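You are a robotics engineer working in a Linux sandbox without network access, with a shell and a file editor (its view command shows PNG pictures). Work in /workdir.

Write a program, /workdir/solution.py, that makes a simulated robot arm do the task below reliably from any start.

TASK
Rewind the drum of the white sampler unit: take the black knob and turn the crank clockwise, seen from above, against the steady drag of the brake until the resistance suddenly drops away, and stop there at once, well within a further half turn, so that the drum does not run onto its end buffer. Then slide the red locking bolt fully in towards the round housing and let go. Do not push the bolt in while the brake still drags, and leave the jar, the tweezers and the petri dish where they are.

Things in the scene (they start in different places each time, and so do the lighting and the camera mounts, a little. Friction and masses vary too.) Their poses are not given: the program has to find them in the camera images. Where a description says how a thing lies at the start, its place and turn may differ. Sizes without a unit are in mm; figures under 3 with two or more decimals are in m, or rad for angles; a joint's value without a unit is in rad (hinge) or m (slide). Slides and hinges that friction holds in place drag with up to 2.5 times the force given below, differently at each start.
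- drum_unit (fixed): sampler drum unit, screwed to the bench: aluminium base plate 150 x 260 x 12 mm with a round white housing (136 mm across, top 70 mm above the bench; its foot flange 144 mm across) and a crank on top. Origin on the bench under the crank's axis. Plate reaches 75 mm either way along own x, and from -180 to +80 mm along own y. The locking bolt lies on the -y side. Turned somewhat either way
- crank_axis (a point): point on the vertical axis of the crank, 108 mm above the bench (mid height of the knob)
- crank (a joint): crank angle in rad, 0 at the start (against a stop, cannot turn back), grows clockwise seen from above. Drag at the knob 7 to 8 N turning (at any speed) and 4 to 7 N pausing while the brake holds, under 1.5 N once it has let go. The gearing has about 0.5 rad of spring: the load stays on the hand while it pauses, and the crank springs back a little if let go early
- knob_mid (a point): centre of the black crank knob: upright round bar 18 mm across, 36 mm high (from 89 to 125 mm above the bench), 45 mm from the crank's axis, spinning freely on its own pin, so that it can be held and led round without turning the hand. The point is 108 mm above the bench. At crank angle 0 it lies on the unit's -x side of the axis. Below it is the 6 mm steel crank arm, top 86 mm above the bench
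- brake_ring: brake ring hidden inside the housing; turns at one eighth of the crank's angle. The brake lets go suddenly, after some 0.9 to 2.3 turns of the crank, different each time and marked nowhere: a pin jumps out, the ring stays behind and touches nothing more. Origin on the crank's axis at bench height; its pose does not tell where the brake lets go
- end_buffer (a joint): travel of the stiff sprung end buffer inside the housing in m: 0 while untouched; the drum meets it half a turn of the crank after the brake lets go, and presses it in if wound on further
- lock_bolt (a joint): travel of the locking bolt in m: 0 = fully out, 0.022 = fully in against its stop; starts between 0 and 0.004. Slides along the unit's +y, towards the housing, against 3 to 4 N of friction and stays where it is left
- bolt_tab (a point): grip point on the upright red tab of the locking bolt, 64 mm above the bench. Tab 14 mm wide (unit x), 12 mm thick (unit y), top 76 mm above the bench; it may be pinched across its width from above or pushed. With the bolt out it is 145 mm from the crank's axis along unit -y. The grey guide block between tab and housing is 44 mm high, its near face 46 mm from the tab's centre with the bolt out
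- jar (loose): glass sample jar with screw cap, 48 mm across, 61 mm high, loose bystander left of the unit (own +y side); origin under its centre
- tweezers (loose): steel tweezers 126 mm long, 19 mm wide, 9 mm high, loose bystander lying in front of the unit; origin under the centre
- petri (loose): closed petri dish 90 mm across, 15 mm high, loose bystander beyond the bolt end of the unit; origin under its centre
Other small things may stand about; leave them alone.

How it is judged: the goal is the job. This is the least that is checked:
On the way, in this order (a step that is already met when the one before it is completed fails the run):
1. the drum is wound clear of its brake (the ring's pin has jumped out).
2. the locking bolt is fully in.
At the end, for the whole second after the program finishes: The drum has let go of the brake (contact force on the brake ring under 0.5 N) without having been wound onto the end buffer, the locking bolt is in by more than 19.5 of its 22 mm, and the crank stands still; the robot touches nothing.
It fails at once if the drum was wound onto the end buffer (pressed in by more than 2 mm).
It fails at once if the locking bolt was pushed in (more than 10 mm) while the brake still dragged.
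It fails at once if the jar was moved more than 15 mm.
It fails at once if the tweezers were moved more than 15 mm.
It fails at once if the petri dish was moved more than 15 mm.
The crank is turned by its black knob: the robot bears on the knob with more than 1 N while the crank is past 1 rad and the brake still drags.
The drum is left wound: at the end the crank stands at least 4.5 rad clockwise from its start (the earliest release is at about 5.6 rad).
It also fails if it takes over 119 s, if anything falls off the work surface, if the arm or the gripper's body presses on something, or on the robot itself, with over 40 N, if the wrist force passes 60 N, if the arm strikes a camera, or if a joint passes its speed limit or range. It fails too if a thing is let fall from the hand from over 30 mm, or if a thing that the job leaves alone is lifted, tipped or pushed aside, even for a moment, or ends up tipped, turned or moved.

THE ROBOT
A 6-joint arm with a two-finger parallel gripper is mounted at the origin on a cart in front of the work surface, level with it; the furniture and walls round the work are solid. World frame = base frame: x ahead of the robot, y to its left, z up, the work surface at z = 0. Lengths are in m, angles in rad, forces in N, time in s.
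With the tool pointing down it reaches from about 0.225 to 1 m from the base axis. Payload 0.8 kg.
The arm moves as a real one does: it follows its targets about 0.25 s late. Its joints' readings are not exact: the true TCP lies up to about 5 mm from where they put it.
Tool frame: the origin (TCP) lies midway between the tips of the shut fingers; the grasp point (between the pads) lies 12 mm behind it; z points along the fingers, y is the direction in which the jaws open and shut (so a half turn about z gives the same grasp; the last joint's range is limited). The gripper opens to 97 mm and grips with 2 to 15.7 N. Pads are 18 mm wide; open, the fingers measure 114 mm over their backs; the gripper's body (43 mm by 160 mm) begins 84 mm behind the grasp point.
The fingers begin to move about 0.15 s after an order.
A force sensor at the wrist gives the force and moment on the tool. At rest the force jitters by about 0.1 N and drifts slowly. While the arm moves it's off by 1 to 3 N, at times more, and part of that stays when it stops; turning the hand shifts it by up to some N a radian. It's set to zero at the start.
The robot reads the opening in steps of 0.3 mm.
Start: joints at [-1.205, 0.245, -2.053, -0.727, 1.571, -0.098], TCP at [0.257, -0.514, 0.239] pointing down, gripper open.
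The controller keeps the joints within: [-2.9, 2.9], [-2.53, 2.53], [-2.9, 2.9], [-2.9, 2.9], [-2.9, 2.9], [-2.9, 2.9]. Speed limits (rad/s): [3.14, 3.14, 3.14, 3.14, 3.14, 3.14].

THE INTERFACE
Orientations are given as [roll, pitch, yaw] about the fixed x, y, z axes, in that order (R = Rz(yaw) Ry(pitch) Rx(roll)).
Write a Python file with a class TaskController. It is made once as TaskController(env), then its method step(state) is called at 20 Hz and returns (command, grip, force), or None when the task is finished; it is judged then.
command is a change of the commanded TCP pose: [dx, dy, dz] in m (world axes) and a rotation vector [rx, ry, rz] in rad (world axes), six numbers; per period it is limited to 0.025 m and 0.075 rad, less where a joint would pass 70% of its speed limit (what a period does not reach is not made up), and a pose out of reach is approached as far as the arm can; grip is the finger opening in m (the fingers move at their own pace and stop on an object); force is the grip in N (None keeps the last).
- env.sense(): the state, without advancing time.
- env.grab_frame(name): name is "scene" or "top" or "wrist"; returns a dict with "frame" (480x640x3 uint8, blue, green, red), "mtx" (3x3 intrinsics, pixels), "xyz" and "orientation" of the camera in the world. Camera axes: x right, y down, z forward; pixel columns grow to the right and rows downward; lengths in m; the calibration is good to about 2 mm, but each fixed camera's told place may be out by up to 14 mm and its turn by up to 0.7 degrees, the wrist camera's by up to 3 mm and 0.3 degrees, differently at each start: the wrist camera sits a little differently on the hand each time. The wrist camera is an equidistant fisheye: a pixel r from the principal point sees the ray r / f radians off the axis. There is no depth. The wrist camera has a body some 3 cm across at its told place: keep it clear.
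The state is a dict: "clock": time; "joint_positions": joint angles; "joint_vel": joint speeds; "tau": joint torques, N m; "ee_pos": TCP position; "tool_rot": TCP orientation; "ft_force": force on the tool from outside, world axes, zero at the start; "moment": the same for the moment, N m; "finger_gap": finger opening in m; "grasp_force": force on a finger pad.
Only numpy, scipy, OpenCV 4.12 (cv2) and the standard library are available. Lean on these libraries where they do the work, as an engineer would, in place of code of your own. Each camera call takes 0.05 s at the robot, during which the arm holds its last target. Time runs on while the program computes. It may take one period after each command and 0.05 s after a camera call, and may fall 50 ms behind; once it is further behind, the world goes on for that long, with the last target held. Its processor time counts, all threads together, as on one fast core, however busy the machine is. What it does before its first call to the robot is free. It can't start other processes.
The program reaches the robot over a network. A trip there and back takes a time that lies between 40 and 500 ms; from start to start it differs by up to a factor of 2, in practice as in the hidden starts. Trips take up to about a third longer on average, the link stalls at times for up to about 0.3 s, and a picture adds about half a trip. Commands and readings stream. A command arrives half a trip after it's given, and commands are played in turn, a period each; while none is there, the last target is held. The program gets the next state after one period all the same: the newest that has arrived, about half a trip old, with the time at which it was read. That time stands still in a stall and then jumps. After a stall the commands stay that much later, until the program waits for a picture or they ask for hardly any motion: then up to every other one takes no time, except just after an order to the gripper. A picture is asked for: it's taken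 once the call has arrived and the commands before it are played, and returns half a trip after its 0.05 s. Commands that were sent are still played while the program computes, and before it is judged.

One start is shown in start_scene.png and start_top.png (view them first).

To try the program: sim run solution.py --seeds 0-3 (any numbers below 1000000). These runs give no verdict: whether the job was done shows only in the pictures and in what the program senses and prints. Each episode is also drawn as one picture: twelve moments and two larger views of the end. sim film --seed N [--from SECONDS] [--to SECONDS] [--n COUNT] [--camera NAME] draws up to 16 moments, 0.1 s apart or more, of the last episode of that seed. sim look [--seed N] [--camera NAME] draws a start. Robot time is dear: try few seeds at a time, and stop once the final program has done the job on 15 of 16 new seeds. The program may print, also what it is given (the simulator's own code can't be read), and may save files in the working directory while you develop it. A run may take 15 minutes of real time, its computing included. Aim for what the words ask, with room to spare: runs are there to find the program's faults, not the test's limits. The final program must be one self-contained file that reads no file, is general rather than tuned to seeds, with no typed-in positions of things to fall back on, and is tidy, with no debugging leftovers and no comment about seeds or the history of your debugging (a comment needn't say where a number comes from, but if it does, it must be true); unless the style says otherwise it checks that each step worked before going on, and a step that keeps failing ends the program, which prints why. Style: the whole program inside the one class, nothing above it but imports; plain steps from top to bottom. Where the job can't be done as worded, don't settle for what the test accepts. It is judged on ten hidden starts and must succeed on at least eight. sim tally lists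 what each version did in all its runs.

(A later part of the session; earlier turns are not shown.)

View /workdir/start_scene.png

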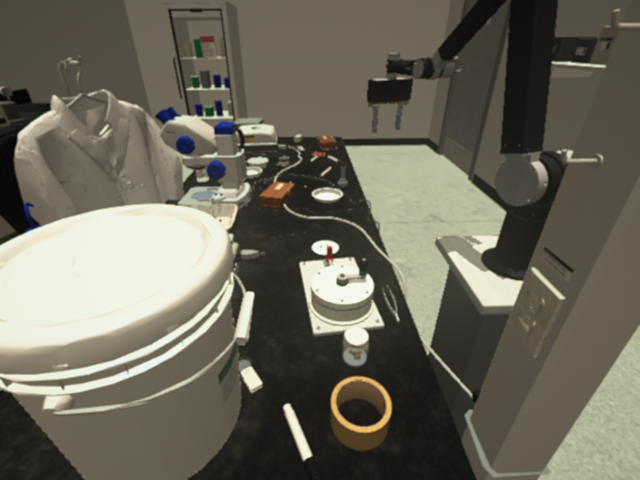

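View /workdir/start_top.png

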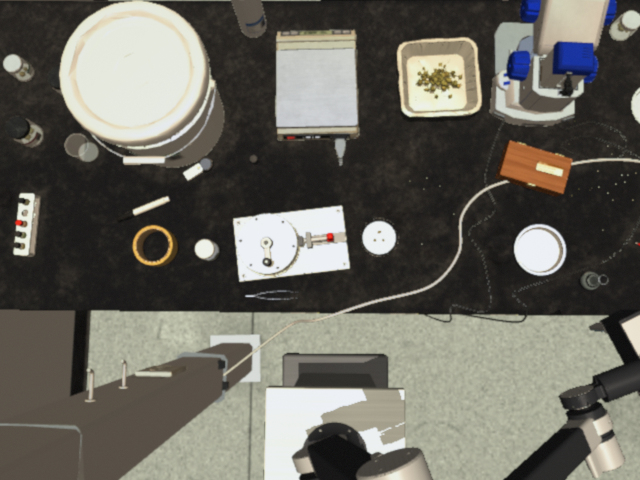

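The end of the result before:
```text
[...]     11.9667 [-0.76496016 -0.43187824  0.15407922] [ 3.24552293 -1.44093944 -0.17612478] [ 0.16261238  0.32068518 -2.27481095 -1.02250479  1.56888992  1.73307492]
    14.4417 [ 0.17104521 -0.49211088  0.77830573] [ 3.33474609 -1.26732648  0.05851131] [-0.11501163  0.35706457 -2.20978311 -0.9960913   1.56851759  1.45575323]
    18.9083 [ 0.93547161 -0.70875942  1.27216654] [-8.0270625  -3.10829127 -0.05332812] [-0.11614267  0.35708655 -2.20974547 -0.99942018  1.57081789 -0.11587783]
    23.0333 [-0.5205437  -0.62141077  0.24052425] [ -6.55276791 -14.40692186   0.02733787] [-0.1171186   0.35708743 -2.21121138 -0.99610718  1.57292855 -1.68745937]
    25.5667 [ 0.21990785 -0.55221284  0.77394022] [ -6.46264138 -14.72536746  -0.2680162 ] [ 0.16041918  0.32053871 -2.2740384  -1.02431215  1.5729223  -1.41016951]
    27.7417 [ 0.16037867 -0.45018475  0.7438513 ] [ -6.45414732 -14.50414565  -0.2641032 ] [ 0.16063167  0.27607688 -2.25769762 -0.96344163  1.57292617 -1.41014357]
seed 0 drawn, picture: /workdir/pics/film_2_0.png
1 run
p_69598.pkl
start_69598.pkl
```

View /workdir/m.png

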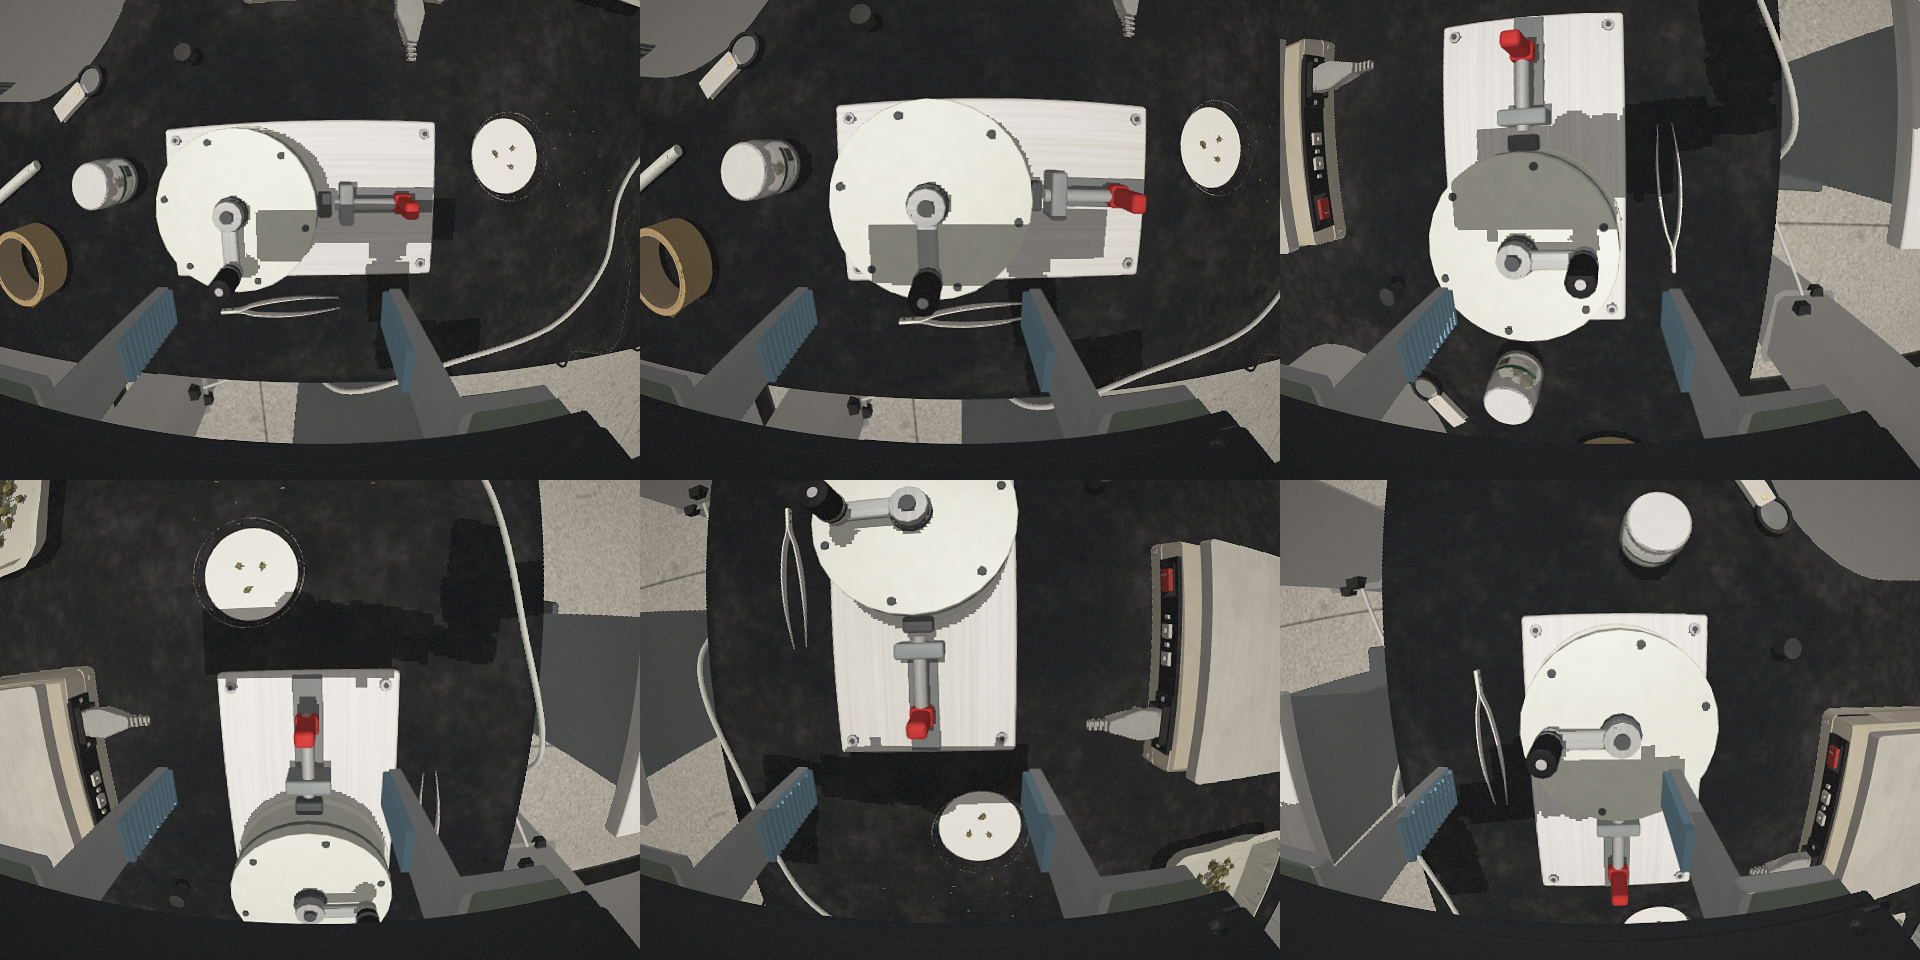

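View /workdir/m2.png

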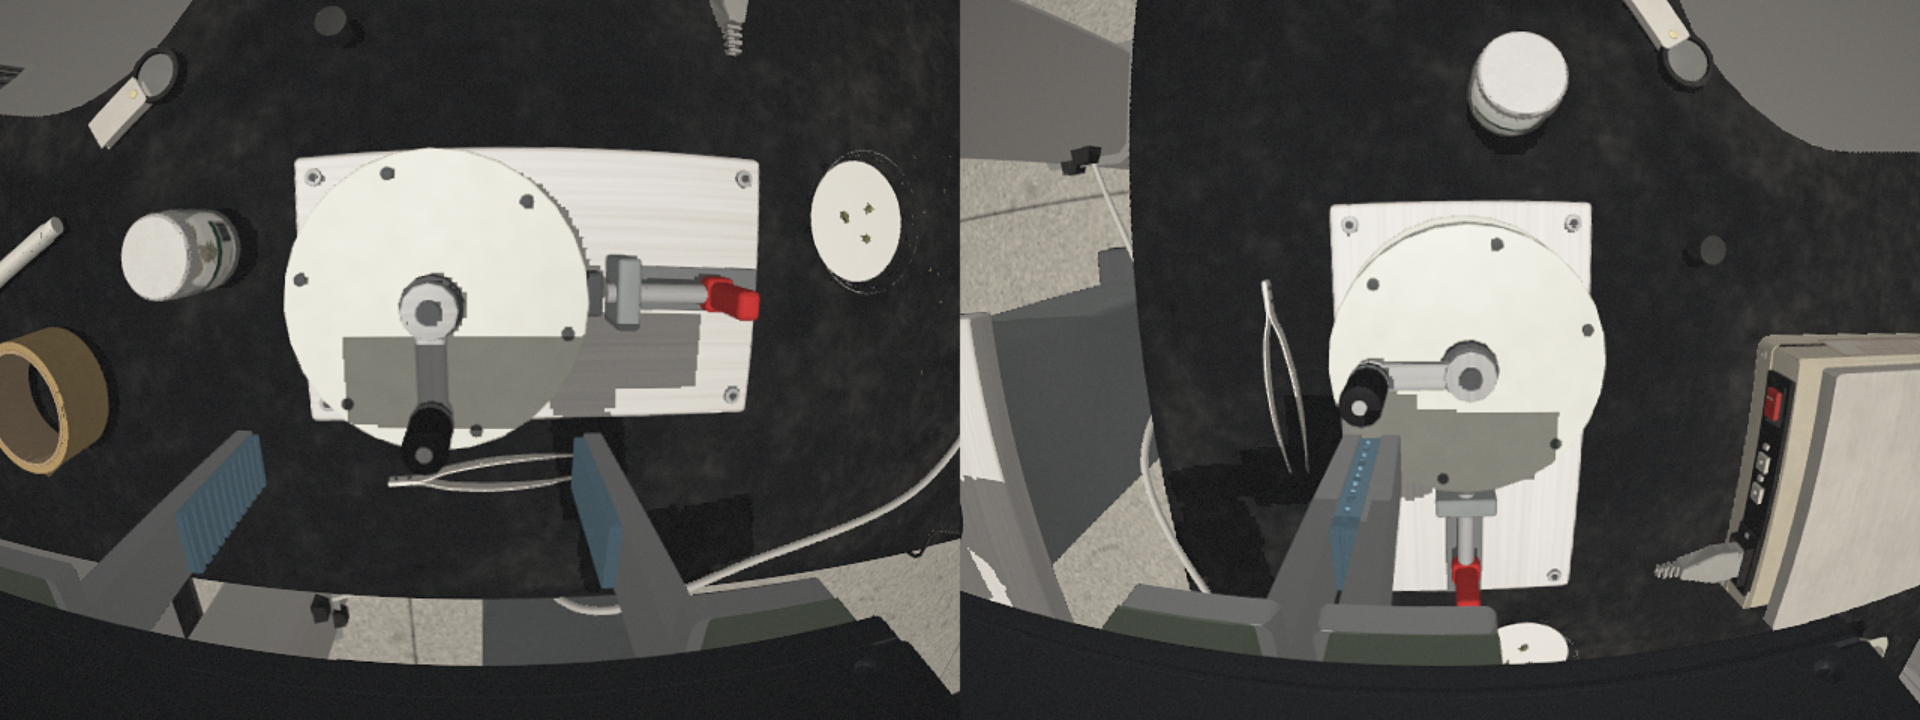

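```bash
cd /workdir; cat > fit.py <<'E'
import cv2,numpy as np,pickle,glob,time
from scipy.spatial.transform import Rotation as Rot
from scipy.optimize import least_squares
np.set_printoptions(precision=2,suppress=True,linewidth=160)
log,p=pickle.load(open(glob.glob('data/p_*')[0],'rb'))
def rays(f,px):
    K=f['mtx']; u=(px-K[:2,2])/K[0,0]; r=np.linalg.norm(u,axis=1,keepdims=True)
    return Rot.from_euler('xyz',f['orientation']).apply(np.c_[u*np.sinc(r/np.pi),np.cos(r)])
def hit(f,d,z): return f['xyz'][:2]+d[:,:2]*(z-f['xyz'][2])/d[:,2:]
for f in p[1:]:
    st=f['st']; R=Rot.from_euler('xyz',st['tool_rot'])
    g=cv2.cvtColor(f['frame'],6); m=(g>85).astype('u1')
    cs=cv2.findContours(m,0,1)[0]
    d=rays(f,np.vstack(cs)[:,0].astype(float)); d=d[d[:,2]<-.5]
    def res(q):
        c,s=np.cos(q[2]),np.sin(q[2])
        a=(hit(f,d,.012+q[3])-q[:2])@np.array([[c,-s],[s,c]])
        return np.minimum((abs(a-[0,-.05])-[.075,.13]).max(1),np.linalg.norm(hit(f,d,.07+q[3])-q[:2],axis=1)-.068)
    q=np.array([.544,.139,0,0])
    for sc in (.01,.003,.001):
        d=d[abs(res(q))<sc*3]
        q=least_squares(res,q,loss='cauchy',f_scale=sc/2,x_scale=[1,1,10,1]).x
    print(R.inv().apply(f['xyz']-st['ee_pos'])*1000,q*1000,len(d),res(q).std()*1000)
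import matplotlib
E
python3 fit.py
```

```text
[  70.18   23.14 -152.35] [528.93 139.13  14.01  -5.88] 814 0.46112756198505417
[  70.18   23.14 -152.36] [529.21 138.45  14.29  -6.05] 930 0.5443186260761115
[  70.21   23.32 -152.2 ] [532.84 147.9   14.53  11.28] 638 0.8840366945025918
[  70.18   23.13 -152.36] [531.8  141.68  13.03  -6.15] 672 0.7037705742332373
[  70.18   23.14 -152.35] [532.64 136.98  12.98  -5.78] 693 0.5070501426198338
[  70.16   23.15 -152.35] [533.06 135.84  14.57  -4.99] 779 0.5960527986206411
[  70.18   23.13 -152.34] [532.74 135.65  11.54  -5.59] 689 0.564464870115471
Traceback (most recent call last):
  File "/workdir/fit.py", line 24, in <module>
    import matplotlib
ModuleNotFoundError: No module named 'matplotlib'
```

```bash
cd /workdir; cat > solution.py <<'E'
import cv2
import numpy as np
from scipy.optimize import least_squares
from scipy.spatial.transform import Rotation


class TaskController:
    DT = 0.05
    OPEN = 0.097
    GRIP_FORCE = 15.7
    PLATE_HALF = np.array([0.075, 0.130])
    PLATE_MID = np.array([0.0, -0.050])
    PLATE_TOP = 0.012
    LID_RADIUS, LID_TOP = 0.068, 0.070
    CRANK_RADIUS = 0.045
    CRANK_SPEED = 0.45

    class Failed(Exception):
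        pass

    def __init__(self, env):
        self.env = env
        self.state = env.sense()
        self.target = np.array(self.state["ee_pos"])
        self.attitude = Rotation.from_euler("xyz", self.state["tool_rot"])
        self.grip = self.OPEN
        self.steps = self.job()

    def step(self, state):
        self.state = state
        try:
            return next(self.steps), self.grip, self.GRIP_FORCE
        except StopIteration:
            return None
        except self.Failed as why:
            print("Stopped:", why)
            return None

    def job(self):
        self.find_unit()
        yield from self.survey_unit()
        yield from self.take_knob()
        yield from self.wind()
        yield from self.leave_knob()
        yield from self.push_bolt()

    def find_unit(self):
        shot = self.env.grab_frame("top")
        grey = cv2.cvtColor(shot["frame"], cv2.COLOR_BGR2GRAY)
        bright = cv2.threshold(grey, 0, 255, cv2.THRESH_OTSU)[1]
        bright = cv2.morphologyEx(bright, cv2.MORPH_OPEN, np.ones((3, 3)))
        red = self.red_pixels(shot)
        for outline in cv2.findContours(bright, cv2.RETR_EXTERNAL, cv2.CHAIN_APPROX_NONE)[0]:
            points = self.meet(shot, self.rays(shot, outline[:, 0]), self.PLATE_TOP)
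            box = cv2.minAreaRect(points.astype(np.float32))
            if np.abs(np.sort(box[1]) - 2 * self.PLATE_HALF).max() > 0.02:
                continue
            tab = [p for p in red.tolist() if cv2.pointPolygonTest(cv2.convexHull(outline), p, False) > 0]
            if len(tab) < 5:
                continue
            tab = self.meet(shot, self.rays(shot, np.array(tab)), 0.07).mean(0)
            along = max(np.diff(cv2.boxPoints(box)[:3], axis=0), key=np.linalg.norm)
            along = along / np.linalg.norm(along) * np.sign(along @ (box[0] - tab))
            self.origin = np.r_[box[0] - self.PLATE_MID[1] * along, 0.0]
            self.yaw = float(np.arctan2(-along[0], along[1]))
            return
        raise self.Failed("the drum unit is not in the top camera's picture")

    def survey_unit(self):
        fits = []
        for turn in (-np.pi / 2, np.pi / 2):
            yield from self.move(self.at(0, -0.05 - 0.07 * np.sign(turn), 0.23), self.yaw + turn)
            yield from self.settle()
            fits.append(self.fit_outline(self.env.grab_frame("wrist", )))
        print(self.origin, self.yaw, np.array(fits))
        fit = np.mean(fits, axis=0)
        self.origin, self.yaw = fit[:3], fit[3]

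    def fit_outline(self, shot):
        grey = cv2.cvtColor(shot["frame"], cv2.COLOR_BGR2GRAY)
        bright = cv2.threshold(grey, 0, 255, cv2.THRESH_OTSU)[1]
        outlines = cv2.findContours(bright, cv2.RETR_EXTERNAL, cv2.CHAIN_APPROX_NONE)[0]
        rays = self.rays(shot, np.vstack(outlines)[:, 0])
        rays = rays[rays[:, 2] < -0.5]

        def misfit(pose):
            turn = Rotation.from_euler("z", pose[3]).as_matrix()[:2, :2]
            plate = (self.meet(shot, rays, pose[2] + self.PLATE_TOP) - pose[:2]) @ turn
            lid = self.meet(shot, rays, pose[2] + self.LID_TOP) - pose[:2]
            return np.minimum((np.abs(plate - self.PLATE_MID) - self.PLATE_HALF).max(1),
                              np.linalg.norm(lid, axis=1) - self.LID_RADIUS)

        pose = np.r_[self.origin, self.yaw]
        for band in (0.035, 0.010, 0.003):
            rays = rays[np.abs(misfit(pose)) < band]
            pose = least_squares(misfit, pose, loss="cauchy", f_scale=band / 5, x_scale=[1, 1, 1, 10]).x
        print(len(rays), misfit(pose).std())
        return pose

    def take_knob(self):
        self.grip = 0.05
        yield from self.move(self.at(-self.CRANK_RADIUS, 0, 0.15), self.yaw)
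        yield from self.move(self.at(-self.CRANK_RADIUS, 0, 0.098), speed=0.06)
        yield from self.settle()
        self.zero = yield from self.mean_force()
        self.grip = 0.0
        yield from self.hold(2.0)
        print("gap", self.state["finger_gap"], self.state["ft_force"] - self.zero)
        self.env.grab_frame("wrist")

    def wind(self):
        centre = self.at(0, 0, 0.098)
        angle, speed, turned, loads = 0.0, 0.0, 0.0, []
        while angle < 16:
            offset = self.state["ee_pos"] - centre
            bearing = np.arctan2(offset[1], offset[0])
            outward = np.array([np.cos(bearing), np.sin(bearing), 0])
            forward = np.cross(outward, [0, 0, 1])
            force = self.state["ft_force"] - self.zero
            loads.append(-force @ forward)
            if angle > 4 and np.median(loads[-5:]) < np.median(loads[-40:-10]) - 4:
                print("drop", angle, self.state["clock"])
                break
            centre = centre + 0.0001 * self.DT * (force @ outward) * outward
            speed = min(speed + 0.4 * self.DT, self.CRANK_SPEED)
            angle += speed * self.DT
            yield self.aim(centre - self.CRANK_RADIUS * np.array([np.cos(self.yaw - angle), np.sin(self.yaw - angle), 0]))
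        print(centre - self.origin)
        yield from self.hold(2)

    def leave_knob(self):
        self.grip = 0.05
        yield from self.hold(2)
        yield from self.move(self.target + [0, 0, 0.055], speed=0.08)

    def push_bolt(self):
        self.grip = 0.0
        yield from self.move(self.at(0, -0.175, 0.155))
        yield from self.settle()
        self.env.grab_frame("wrist")
        yield from self.move(self.at(0, -0.175, 0.058), speed=0.08)
        yield from self.settle()
        self.zero = yield from self.mean_force()
        self.env.grab_frame("wrist")
        along = self.at(0, 1, 0) - self.origin
        for _ in range(250):
            if -(self.state["ft_force"] - self.zero) @ along > 15:
                break
            yield self.aim(self.target + along * 0.004 * self.DT)
        yield from self.hold(1)
        yield from self.move(self.target - 0.01 * along)
        yield from self.move(self.target + [0, 0, 0.1])
        yield from self.settle()
        self.env.grab_frame("wrist")

    def at(self, x, y, z):
        return self.origin + Rotation.from_euler("z", self.yaw).apply([x, y, z])

    def aim(self, position, attitude=None):
        attitude = self.attitude if attitude is None else attitude
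        command = np.r_[position - self.target, (attitude * self.attitude.inv()).as_rotvec()]
        self.target, self.attitude = position, attitude
        return command

    def move(self, goal, yaw=None, speed=0.25):
        start, attitude = self.target, self.attitude
        yaw_now = attitude.as_euler("xyz")[2]
        turn = 0.0 if yaw is None else yaw - yaw_now
        level = (Rotation.from_euler("xyz", [np.pi, 0, yaw_now]) * attitude.inv()).as_rotvec()
        duration = max(np.linalg.norm(goal - start) / speed, abs(turn) / 0.9, 0.4)
        for u in np.linspace(0, 1, int(duration / self.DT) + 2)[1:]:
            u = u * u * (3 - 2 * u)
            yield self.aim(start + u * (goal - start),
                           Rotation.from_euler("z", u * turn) * Rotation.from_rotvec(u * level) * attitude)

    def hold(self, seconds):
        for _ in range(round(seconds / self.DT)):
            yield np.zeros(6)

    def settle(self):
        for _ in range(80):
            yield np.zeros(6)
            if np.linalg.norm(self.state["ee_pos"] - self.target) < 0.003 and np.abs(self.state["joint_vel"]).max() < 0.008:
                return
        raise self.Failed("the arm did not reach its target")

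    def mean_force(self):
        readings = []
        for _ in range(8):
            yield np.zeros(6)
            readings.append(self.state["ft_force"])
        return np.mean(readings, axis=0)

    @staticmethod
    def red_pixels(shot):
        blue, green, red = cv2.split(shot["frame"].astype(np.float32))
        return np.argwhere((red > 50) & (red > 2 * np.maximum(blue, green)))[:, ::-1]

    @staticmethod
    def rays(shot, pixels):
        plane = (pixels - shot["mtx"][:2, 2]) / np.diag(shot["mtx"])[:2]
        radius = np.linalg.norm(plane, axis=1, keepdims=True)
        if shot["xyz"][2] < 1:
            local = np.c_[plane * np.sinc(radius / np.pi), np.cos(radius)]
        else:
            local = np.c_[plane, np.ones_like(radius)]
        return Rotation.from_euler("xyz", shot["orientation"]).apply(local)

    @staticmethod
    def meet(shot, rays, height):
        return shot["xyz"][:2] + rays[:, :2] * (height - shot["xyz"][2]) / rays[:, 2:]
E
cat > wrap.txt <<'E'

import pickle
_Base = TaskController
class TaskController(_Base):
    def __init__(s, env):
        s._log=[]; s._pics=[]
        class E:
            def sense(_): return env.sense()
            def grab_frame(_, n):
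                f=env.grab_frame(n); s._pics.append(f); return f
        super().__init__(E())
    def step(s, st):
        r=super().step(st)
        g=s.steps; names=[]
        while g is not None and getattr(g,'gi_frame',None) is not None:
            names.append(g.gi_code.co_name); g=g.gi_yieldfrom
        s._log.append((st,s.target.copy(),names,getattr(s,'zero',np.zeros(3))))
        if r is None:
            n="data/r_%05d.pkl"%(int(abs(s._pics[0]['xyz'][0])*1e7)%100000); print(n)
            pickle.dump((s._log,s._pics,s.origin,s.yaw),open(n,"wb"))
        return r
E
cat > plot.py <<'E'
import sys,pickle,cv2,numpy as np
def panel(t,ys,lo,hi,title,W=1500,H=260):
    im=np.full((H,W,3),255,'u1'); X=lambda t_:(t_-t[0])/(t[-1]-t[0])*(W-1); Y=lambda y:(hi-y)/(hi-lo)*(H-1)
    for v in np.arange(np.ceil(lo/5)*5,hi,5):
        cv2.line(im,(0,int(Y(v))),(W,int(Y(v))),(150,)*3 if v==0 else (220,)*3); cv2.putText(im,'%g'%v,(0,int(Y(v))),0,.4,0)
    for v in np.arange(np.ceil(t[0]/2)*2,t[-1],2):
        cv2.line(im,(int(X(v)),0),(int(X(v)),H),(230,)*3); cv2.putText(im,'%g'%v,(int(X(v)),H-3),0,.4,0)
    for y,c in zip(ys,[(0,0,220),(0,150,0),(220,0,0),(0,0,0)]):
        cv2.polylines(im,[np.c_[X(t),Y(y)].astype('i4')],0,c,1,cv2.LINE_AA)
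    cv2.putText(im,title,(40,14),0,.5,0); return im
def load(fn):
    log,pics,o,yaw=pickle.load(open(fn,'rb'))
    D=dict(t=np.array([l[0]['clock'] for l in log]),p=np.array([l[0]['ee_pos'] for l in log]),tg=np.array([l[1] for l in log]),F=np.array([l[0]['ft_force']-l[3] for l in log]),gap=np.array([l[0]['finger_gap'] for l in log]),ph=np.array([l[2][1] if len(l[2])>1 else '' for l in log]),o=o,yaw=yaw,pics=pics,log=log)
    return D
if __name__=='__main__':
  out=[]
  for fn in sys.argv[1:]:
    D=load(fn); t,p,F,ph,o,yaw=[D[k] for k in 't p F ph o yaw'.split()]
    i=np.where(ph=='wind')[0][0]-40; j=np.where(ph=='push_bolt')[0]; j=j[0] if len(j) else len(t)-1
    d=p-o; r=np.hypot(d[:,0],d[:,1]); u=d[:,:2]/r[:,None]; fw=np.c_[u[:,1],-u[:,0]]
    s=slice(i,j)
    out.append(panel(t[s],[-(F[s,:2]*fw[s]).sum(1),(F[s,:2]*u[s]).sum(1),F[s,2],(D['gap'][s]*1000-18).clip(-5,5)],-10,20,fn+' red load, green radial, blue z, black gap-18'))
    if j<len(t)-1:
        s=slice(j,None); e=np.array([-np.sin(yaw),np.cos(yaw),0])
        out.append(panel(t[s],[-F[s]@e,((D['tg'][s]-p[s])@e*1000).clip(-10,30),F[s,2],d[s]@e*1000+165],-12,35,'red push, green lead mm, blue z, black y+165'))
  cv2.imwrite('m.png',np.vstack(out))
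E
cat solution.py wrap.txt > dev.py; sim run dev.py --seeds 0; python3 plot.py data/r_69598.pkl
```

View /workdir/m.png

```text
seed 0: ran (61.73 s)
  peaks (forces smoothed over 0.04 s; joint_speed as a share of its limit): {'wrist_N': 33.82, 'joint_speed': 0.47}
  printed:
    765 0.0005074914066441358
    744 0.0005904294854595801
    [0.54366993 0.13885914 0.        ] 0.008316382617492948 [[ 0.53166479  0.14178014 -0.00634724  0.01338998]
     [ 0.53155667  0.13690348 -0.00771196  0.01246378]]
    gap 0.01769 [0.02946834 0.63518712 0.13771107]
    drop 9.320500000000038 36.2417
    [-0.00012638 -0.00205167  0.098     ]
    data/r_69598.pkl
seed 0 drawn, picture: /workdir/pics/film_3_0.png
1 run
```

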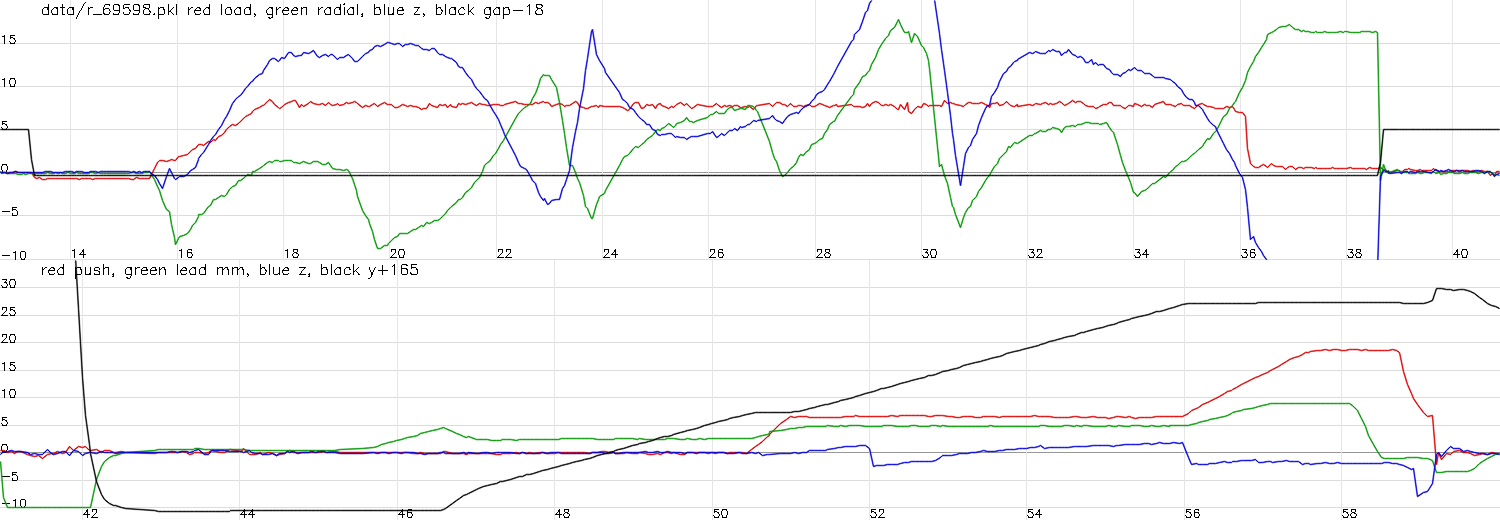

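```bash
cd /workdir; python3 - <<'E'
from plot import *
np.set_printoptions(precision=2,suppress=True,linewidth=200)
D=load('data/r_69598.pkl'); t,p,F,ph,o,tg=[D[k] for k in 't p F ph o tg'.split()]
i=np.where(ph=='wind')[0]
for k in range(i[0]-8,i[-1]+40,8):
    d=p[k]-o; e=tg[k]-o; st=D['log'][k][0]
    print('%.2f'%t[k],'ang %.2f %.2f'%(np.arctan2(d[1],d[0]),np.arctan2(e[1],e[0])),'r %.1f %.1f z %.2f'%(np.hypot(*d[:2])*1e3,np.hypot(*e[:2])*1e3,d[2]*1e3),F[k],st['moment'],(st['tool_rot'][:2]%(2*np.pi)+1)%np.pi*1e3-1e3,st['joint_vel']*100)
P=D['pics']; cv2.imwrite('m2.png',np.vstack([np.hstack([f['frame'] for f in P[1:4]]),np.hstack([f['frame'] for f in P[4:7]])]))
E
```

View /workdir/m2.png

View /workdir/pics/film_3_0.png

```text
14.26 ang -3.12 -3.13 r 44.8 45.0 z 98.78 [0.03 0.67 0.06] [0.02 0.28 0.07] [-0.   -2.06] [ 0.   -0.02 -0.08 -0.01  0.06 -0.01]
14.67 ang -3.12 -3.13 r 44.8 45.0 z 98.78 [0.03 0.64 0.14] [0.02 0.28 0.06] [ 0.01 -2.06] [-0.01 -0.01 -0.01 -0.1   0.09  0.06]
15.39 ang -3.12 3.11 r 44.8 45.0 z 98.78 [-0.01  0.67  0.09] [0.01 0.28 0.07] [-0.01 -2.05] [-0.04  0.03  0.01 -0.03 -0.07 -0.01]
15.80 ang -3.14 3.00 r 44.9 44.9 z 98.76 [ 4.32 -1.28 -0.47] [-0.34 -0.49  0.06] [-2.19 -2.71] [ 1.38  0.53  0.11 -0.65 -0.18  1.47]
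16.19 ang 3.07 2.83 r 44.9 44.7 z 98.72 [ 6.9  -2.58 -0.25] [-0.58 -0.93  0.06] [-2.43 -4.38] [ 2.56  0.53  0.94  0.3  -0.6   2.6 ]
16.59 ang 2.93 2.65 r 44.9 44.5 z 98.62 [ 3.09 -4.37  3.21] [-0.88 -0.31  0.05] [-3.86 -4.55] [ 3.33  0.88  2.37  1.82 -0.27  3.5 ]
16.99 ang 2.77 2.47 r 44.8 44.4 z 98.51 [-0.06 -5.66  7.15] [-1.08  0.27  0.04] [-4.59 -3.64] [3.08 1.17 3.11 2.29 0.02 3.1 ]
17.39 ang 2.60 2.28 r 44.7 44.5 z 98.41 [-3.31 -6.06 10.51] [-1.2   0.85  0.05] [-4.76 -2.65] [ 2.68  1.53  3.83  2.55 -0.01  2.67]
17.79 ang 2.43 2.10 r 44.7 44.6 z 98.31 [-6.31 -5.5  13.24] [-1.13  1.35  0.05] [-4.7  -1.76] [2.2  1.75 4.33 2.79 0.12 2.03]
18.19 ang 2.24 1.92 r 44.7 44.8 z 98.27 [-7.33 -4.29 13.55] [-0.87  1.53  0.04] [-4.27 -1.38] [1.51 1.92 4.84 2.64 0.11 1.41]
18.57 ang 2.07 1.74 r 44.7 44.9 z 98.24 [-7.67 -2.78 14.09] [-0.68  1.6   0.05] [-3.6  -1.08] [0.84 2.   5.1  2.68 0.4  0.86]
18.99 ang 1.88 1.56 r 44.7 45.1 z 98.22 [-7.61 -2.11 13.25] [-0.51  1.64  0.05] [-2.24 -0.73] [0.18 2.11 5.2  3.02 0.34 0.01]
19.37 ang 1.71 1.38 r 44.7 45.2 z 98.18 [-7.72 -3.15 12.87] [-0.74  1.61  0.07] [-2.29 -0.61] [-0.03  2.06  4.89  2.88 -0.46  0.04]
19.77 ang 1.55 1.20 r 44.9 45.0 z 98.03 [-7.92 -8.55 14.76] [-1.73  1.68  0.04] [-7.18 -0.87] [-0.04  1.81  4.43  2.75 -1.81 -1.25]
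20.19 ang 1.37 1.02 r 44.9 44.9 z 98.00 [-8.9  -5.42 14.98] [-1.15  1.89  0.03] [-6.48 -0.44] [-1.56  1.72  4.14  2.39  0.24 -1.99]
20.59 ang 1.21 0.83 r 44.9 44.8 z 98.00 [-8.97 -3.1  14.41] [-0.73  1.96  0.04] [-3.76  0.14] [-2.07  1.54  3.55  1.8   0.83 -2.41]
20.99 ang 1.04 0.65 r 44.9 44.7 z 98.02 [-9.25 -0.49 13.72] [-0.24  1.92  0.07] [-0.57  0.52] [-2.43  1.33  3.01  1.56  0.84 -2.76]
21.38 ang 0.89 0.47 r 44.9 44.8 z 98.07 [-7.98  2.81 12.13] [0.31 1.66 0.07] [2.63 0.5 ] [-2.7   1.12  2.32  1.03  0.8  -3.03]
21.78 ang 0.73 0.29 r 44.9 45.0 z 98.18 [-4.7   6.45  8.63] [0.92 1.15 0.1 ] [ 6.   -0.11] [-2.88  0.89  1.8   0.86  0.7  -3.24]
22.15 ang 0.58 0.11 r 44.9 45.3 z 98.32 [-1.05  8.78  4.44] [1.39 0.43 0.1 ] [ 8.54 -1.27] [-3.16  0.49  1.06 -0.03  0.57 -3.41]
22.57 ang 0.41 -0.07 r 44.8 45.6 z 98.47 [ 3.81 10.32  0.33] [ 1.67 -0.45  0.1 ] [ 9.65 -2.87] [-1.99  0.11  0.35 -0.18  0.11 -2.09]
22.96 ang 0.26 -0.24 r 44.7 46.1 z 98.60 [ 8.82 10.73 -3.74] [ 1.74 -1.38  0.1 ] [ 9.61 -3.7 ] [-3.55  0.03 -0.03  0.12 -0.1  -3.29]
23.38 ang 0.07 -0.41 r 45.1 46.4 z 98.39 [0.32 7.87 0.26] [1.2  0.23 0.1 ] [ 9.05 -2.89] [-3.19 -0.13 -0.6  -0.78  0.14 -3.28]
23.80 ang -0.10 -0.58 r 45.4 46.4 z 97.85 [-4.52  8.18 16.39] [1.32 1.16 0.11] [ 9.56 -4.71] [-2.78 -0.14 -1.72 -2.14  0.25 -3.24]
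24.06 ang -0.21 -0.76 r 45.4 46.2 z 98.02 [-0.43  7.94 11.57] [1.27 0.35 0.1 ] [ 9.42 -6.12] [-3.24 -1.03 -2.48 -1.96 -0.23 -3.  ]
24.59 ang -0.44 -0.94 r 45.3 46.2 z 98.23 [6.   6.02 7.35] [ 0.87 -0.8   0.08] [ 8.72 -8.53] [-2.46 -1.22 -2.95 -1.74 -0.12 -2.31]
24.99 ang -0.63 -1.11 r 45.3 46.2 z 98.32 [8.22 3.21 4.91] [ 0.5  -1.22  0.06] [ 5.56 -9.73] [-2.53 -1.68 -4.27 -2.76 -0.71 -2.16]
25.38 ang -0.82 -1.28 r 45.3 46.3 z 98.38 [9.39 1.32 4.09] [ 0.12 -1.43  0.07] [  2.69 -10.39] [-2.03 -1.92 -4.52 -2.8  -0.61 -1.67]
25.78 ang -1.00 -1.46 r 45.3 46.3 z 98.45 [ 9.97 -0.86  4.24] [-0.29 -1.5   0.05] [ -0.05 -10.8 ] [-1.5  -2.04 -4.87 -2.85 -0.64 -1.25]
26.18 ang -1.19 -1.63 r 45.2 46.2 z 98.47 [ 9.75 -3.52  4.24] [-0.7  -1.48  0.04] [ -2.61 -10.9 ] [-0.86 -2.14 -5.04 -2.96 -0.67 -0.57]
26.60 ang -1.38 -1.80 r 45.2 46.1 z 98.50 [ 8.84 -5.79  5.35] [-1.08 -1.36  0.04] [ -5.26 -10.87] [-0.21 -2.12 -5.06 -2.78 -0.57  0.  ]
26.92 ang -1.52 -1.97 r 45.2 46.0 z 98.49 [ 8.16 -6.7   6.02] [-1.25 -1.19  0.03] [ -6.43 -10.63] [-0.01 -2.   -4.96 -2.63  0.1  -0.03]
27.39 ang -1.72 -2.15 r 45.3 45.7 z 98.46 [ 7.93 -0.72  5.73] [-0.17 -1.12  0.06] [ -2.43 -10.22] [ 0.3  -1.65 -4.35 -2.5   1.14  1.42]
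27.78 ang -1.88 -2.33 r 45.2 45.2 z 98.47 [ 6.67 -4.25  7.56] [-0.86 -0.95  0.05] [ -3.56 -10.03] [ 1.68 -1.66 -3.98 -2.36 -0.7   2.07]
28.18 ang -2.05 -2.51 r 45.1 44.9 z 98.45 [ 4.87 -7.57  9.69] [-1.41 -0.61  0.04] [-7.1  -9.78] [ 2.39 -1.39 -3.51 -1.91 -1.    2.81]
28.42 ang -2.15 -2.68 r 45.1 44.6 z 98.43 [ 2.79 -9.77 12.31] [-1.78 -0.28  0.02] [-9.35 -9.46] [ 2.69 -1.33 -3.14 -1.4  -0.85  3.11]
28.99 ang -2.39 -2.86 r 45.0 44.4 z 98.22 [ -3.   -13.74  18.79] [-2.54  0.8  -0.02] [-13.87  -7.83] [ 3.23 -0.83 -2.16 -0.81 -0.48  3.31]
29.38 ang -2.56 -3.04 r 44.8 44.4 z 98.01 [ -9.05 -15.2   24.87] [-2.9   1.84 -0.01] [-15.34  -6.12] [ 3.91 -0.66 -1.36 -0.23 -0.43  3.84]
29.77 ang -2.75 3.07 r 44.4 44.5 z 97.69 [-12.44 -12.77  26.43] [-2.56  2.45 -0.  ] [-15.04  -4.36] [ 4.4  -0.15  0.04  0.54 -1.18  3.96]
30.15 ang -2.95 2.89 r 44.2 44.4 z 97.59 [-10.43  -9.94  24.05] [-1.96  2.06  0.  ] [-12.94  -4.01] [ 4.26  0.05  0.09 -0.3   0.97  3.88]
30.59 ang 3.14 2.71 r 44.3 43.9 z 98.03 [ 3.86 -8.03  4.57] [-1.59 -0.39  0.03] [-11.96  -5.13] [ 3.6   0.11  1.65  2.19 -0.27  3.8 ]
30.97 ang 2.98 2.52 r 44.3 43.2 z 98.06 [ 1.97 -8.42  3.83] [-1.67 -0.11  0.05] [-12.24  -3.67] [3.56 0.8  2.39 1.96 0.13 3.48]
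31.37 ang 2.80 2.33 r 44.2 42.6 z 97.92 [-3.38 -7.3   9.26] [-1.51  0.82  0.03] [-10.97  -2.03] [3.22 1.29 3.39 2.42 0.87 2.89]
31.76 ang 2.61 2.14 r 44.1 42.3 z 97.82 [-6.96 -4.81 12.85] [-1.17  1.47  0.04] [-7.79 -0.48] [2.75 1.63 4.13 2.54 0.97 2.35]
32.15 ang 2.41 1.95 r 44.1 42.1 z 97.76 [-8.69 -2.94 14.04] [-0.77  1.79  0.04] [-4.59  0.65] [2.13 1.86 4.61 2.51 0.88 1.7 ]
32.59 ang 2.20 1.76 r 44.2 42.1 z 97.70 [-9.59 -0.87 14.01] [-0.35  1.93  0.07] [-1.37  1.56] [1.31 1.98 5.06 3.01 0.75 0.93]
32.99 ang 2.02 1.57 r 44.2 42.1 z 97.68 [-9.78  1.47 13.41] [0.03 1.98 0.07] [1.15 2.09] [0.68 2.09 5.08 3.   0.52 0.33]
33.36 ang 1.85 1.38 r 44.3 42.3 z 97.65 [-8.87  3.34 12.54] [0.38 1.89 0.08] [3.26 2.47] [ 0.02  2.14  5.15  2.8   0.55 -0.07]
33.77 ang 1.66 1.19 r 44.6 42.4 z 97.60 [-7.67  0.52 11.46] [-0.17  1.67  0.08] [2.66 2.27] [-0.09  2.08  4.76  2.91 -0.65 -0.07]
34.19 ang 1.49 1.00 r 44.8 42.5 z 97.52 [-8.05 -1.44 11.5 ] [-0.46  1.66  0.08] [-0.59  1.89] [-1.07  1.91  4.42  2.51  0.15 -1.56]
34.56 ang 1.33 0.81 r 44.8 42.7 z 97.52 [-8.09  1.51 11.01] [0.03 1.65 0.08] [0.61 1.9 ] [-1.73  1.63  4.02  2.05  0.7  -2.09]
34.99 ang 1.15 0.62 r 45.0 43.0 z 97.58 [-6.55  4.48  8.68] [0.58 1.44 0.08] [4.   1.95] [-2.22  1.51  3.45  1.97  0.72 -2.55]
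35.39 ang 0.98 0.43 r 45.0 43.4 z 97.65 [-4.17  7.48  6.25] [1.12 1.01 0.09] [7.12 1.55] [-2.62  1.26  2.9   1.58  0.69 -2.93]
35.79 ang 0.81 0.25 r 45.1 44.0 z 97.77 [-0.4  10.56  2.22] [1.65 0.3  0.1 ] [9.77 0.48] [-2.94  0.94  2.25  0.76  0.48 -3.17]
36.18 ang 0.60 0.07 r 45.1 44.7 z 98.08 [ 9.56  7.83 -7.7 ] [ 1.18 -1.5   0.06] [ 8.35 -2.8 ] [-5.38  1.59  2.45 -0.25 -0.39 -3.27]
36.59 ang 0.37 0.07 r 45.1 44.7 z 98.18 [ 14.81   6.78 -10.62] [ 0.96 -2.42  0.07] [ 6.55 -5.21] [-3.67  0.37  0.5   0.26 -0.84 -3.36]
36.98 ang 0.20 0.07 r 45.2 44.7 z 98.20 [ 16.39   4.07 -11.47] [ 0.52 -2.68  0.07] [ 3.34 -6.09] [-1.05  0.1  -0.    0.31 -0.31 -0.82]
37.39 ang 0.18 0.07 r 45.2 44.7 z 98.19 [ 15.84   3.42 -11.45] [ 0.46 -2.6   0.06] [ 2.96 -6.08] [-0.01  0.   -0.02  0.01 -0.07 -0.08]
37.77 ang 0.18 0.07 r 45.2 44.7 z 98.19 [ 15.89   3.47 -11.34] [ 0.46 -2.6   0.07] [ 2.96 -6.09] [-0.   -0.02  0.03  0.09  0.01 -0.06]
38.19 ang 0.18 0.07 r 45.2 44.7 z 98.20 [ 15.93   3.41 -11.35] [ 0.45 -2.6   0.07] [ 2.96 -6.1 ] [ 0.01 -0.02  0.02 -0.04  0.01  0.04]
38.58 ang 0.18 0.07 r 45.2 44.7 z 98.19 [ 15.88   3.46 -11.31] [ 0.46 -2.6   0.06] [ 2.97 -6.09] [ 0.02 -0.03 -0.02 -0.01  0.02 -0.01]
38.99 ang 0.09 0.07 r 43.9 44.7 z 97.12 [0.08 0.31 0.07] [-0.1   0.28  0.06] [-0.16  0.56] [-1.74 -0.08  0.01  0.09 -0.13 -0.41]
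39.39 ang 0.06 0.07 r 44.0 44.7 z 97.03 [-0.08  0.39  0.09] [-0.11  0.27  0.08] [-0.54  1.14] [-0.   -0.01 -0.    0.   -0.05 -0.15]
39.77 ang 0.06 0.07 r 44.3 44.7 z 98.25 [-0.17  0.14  0.3 ] [-0.11  0.29  0.07] [-0.32 -0.8 ] [ 0.03 -0.56 -0.09  0.07 -0.06  0.  ]
```

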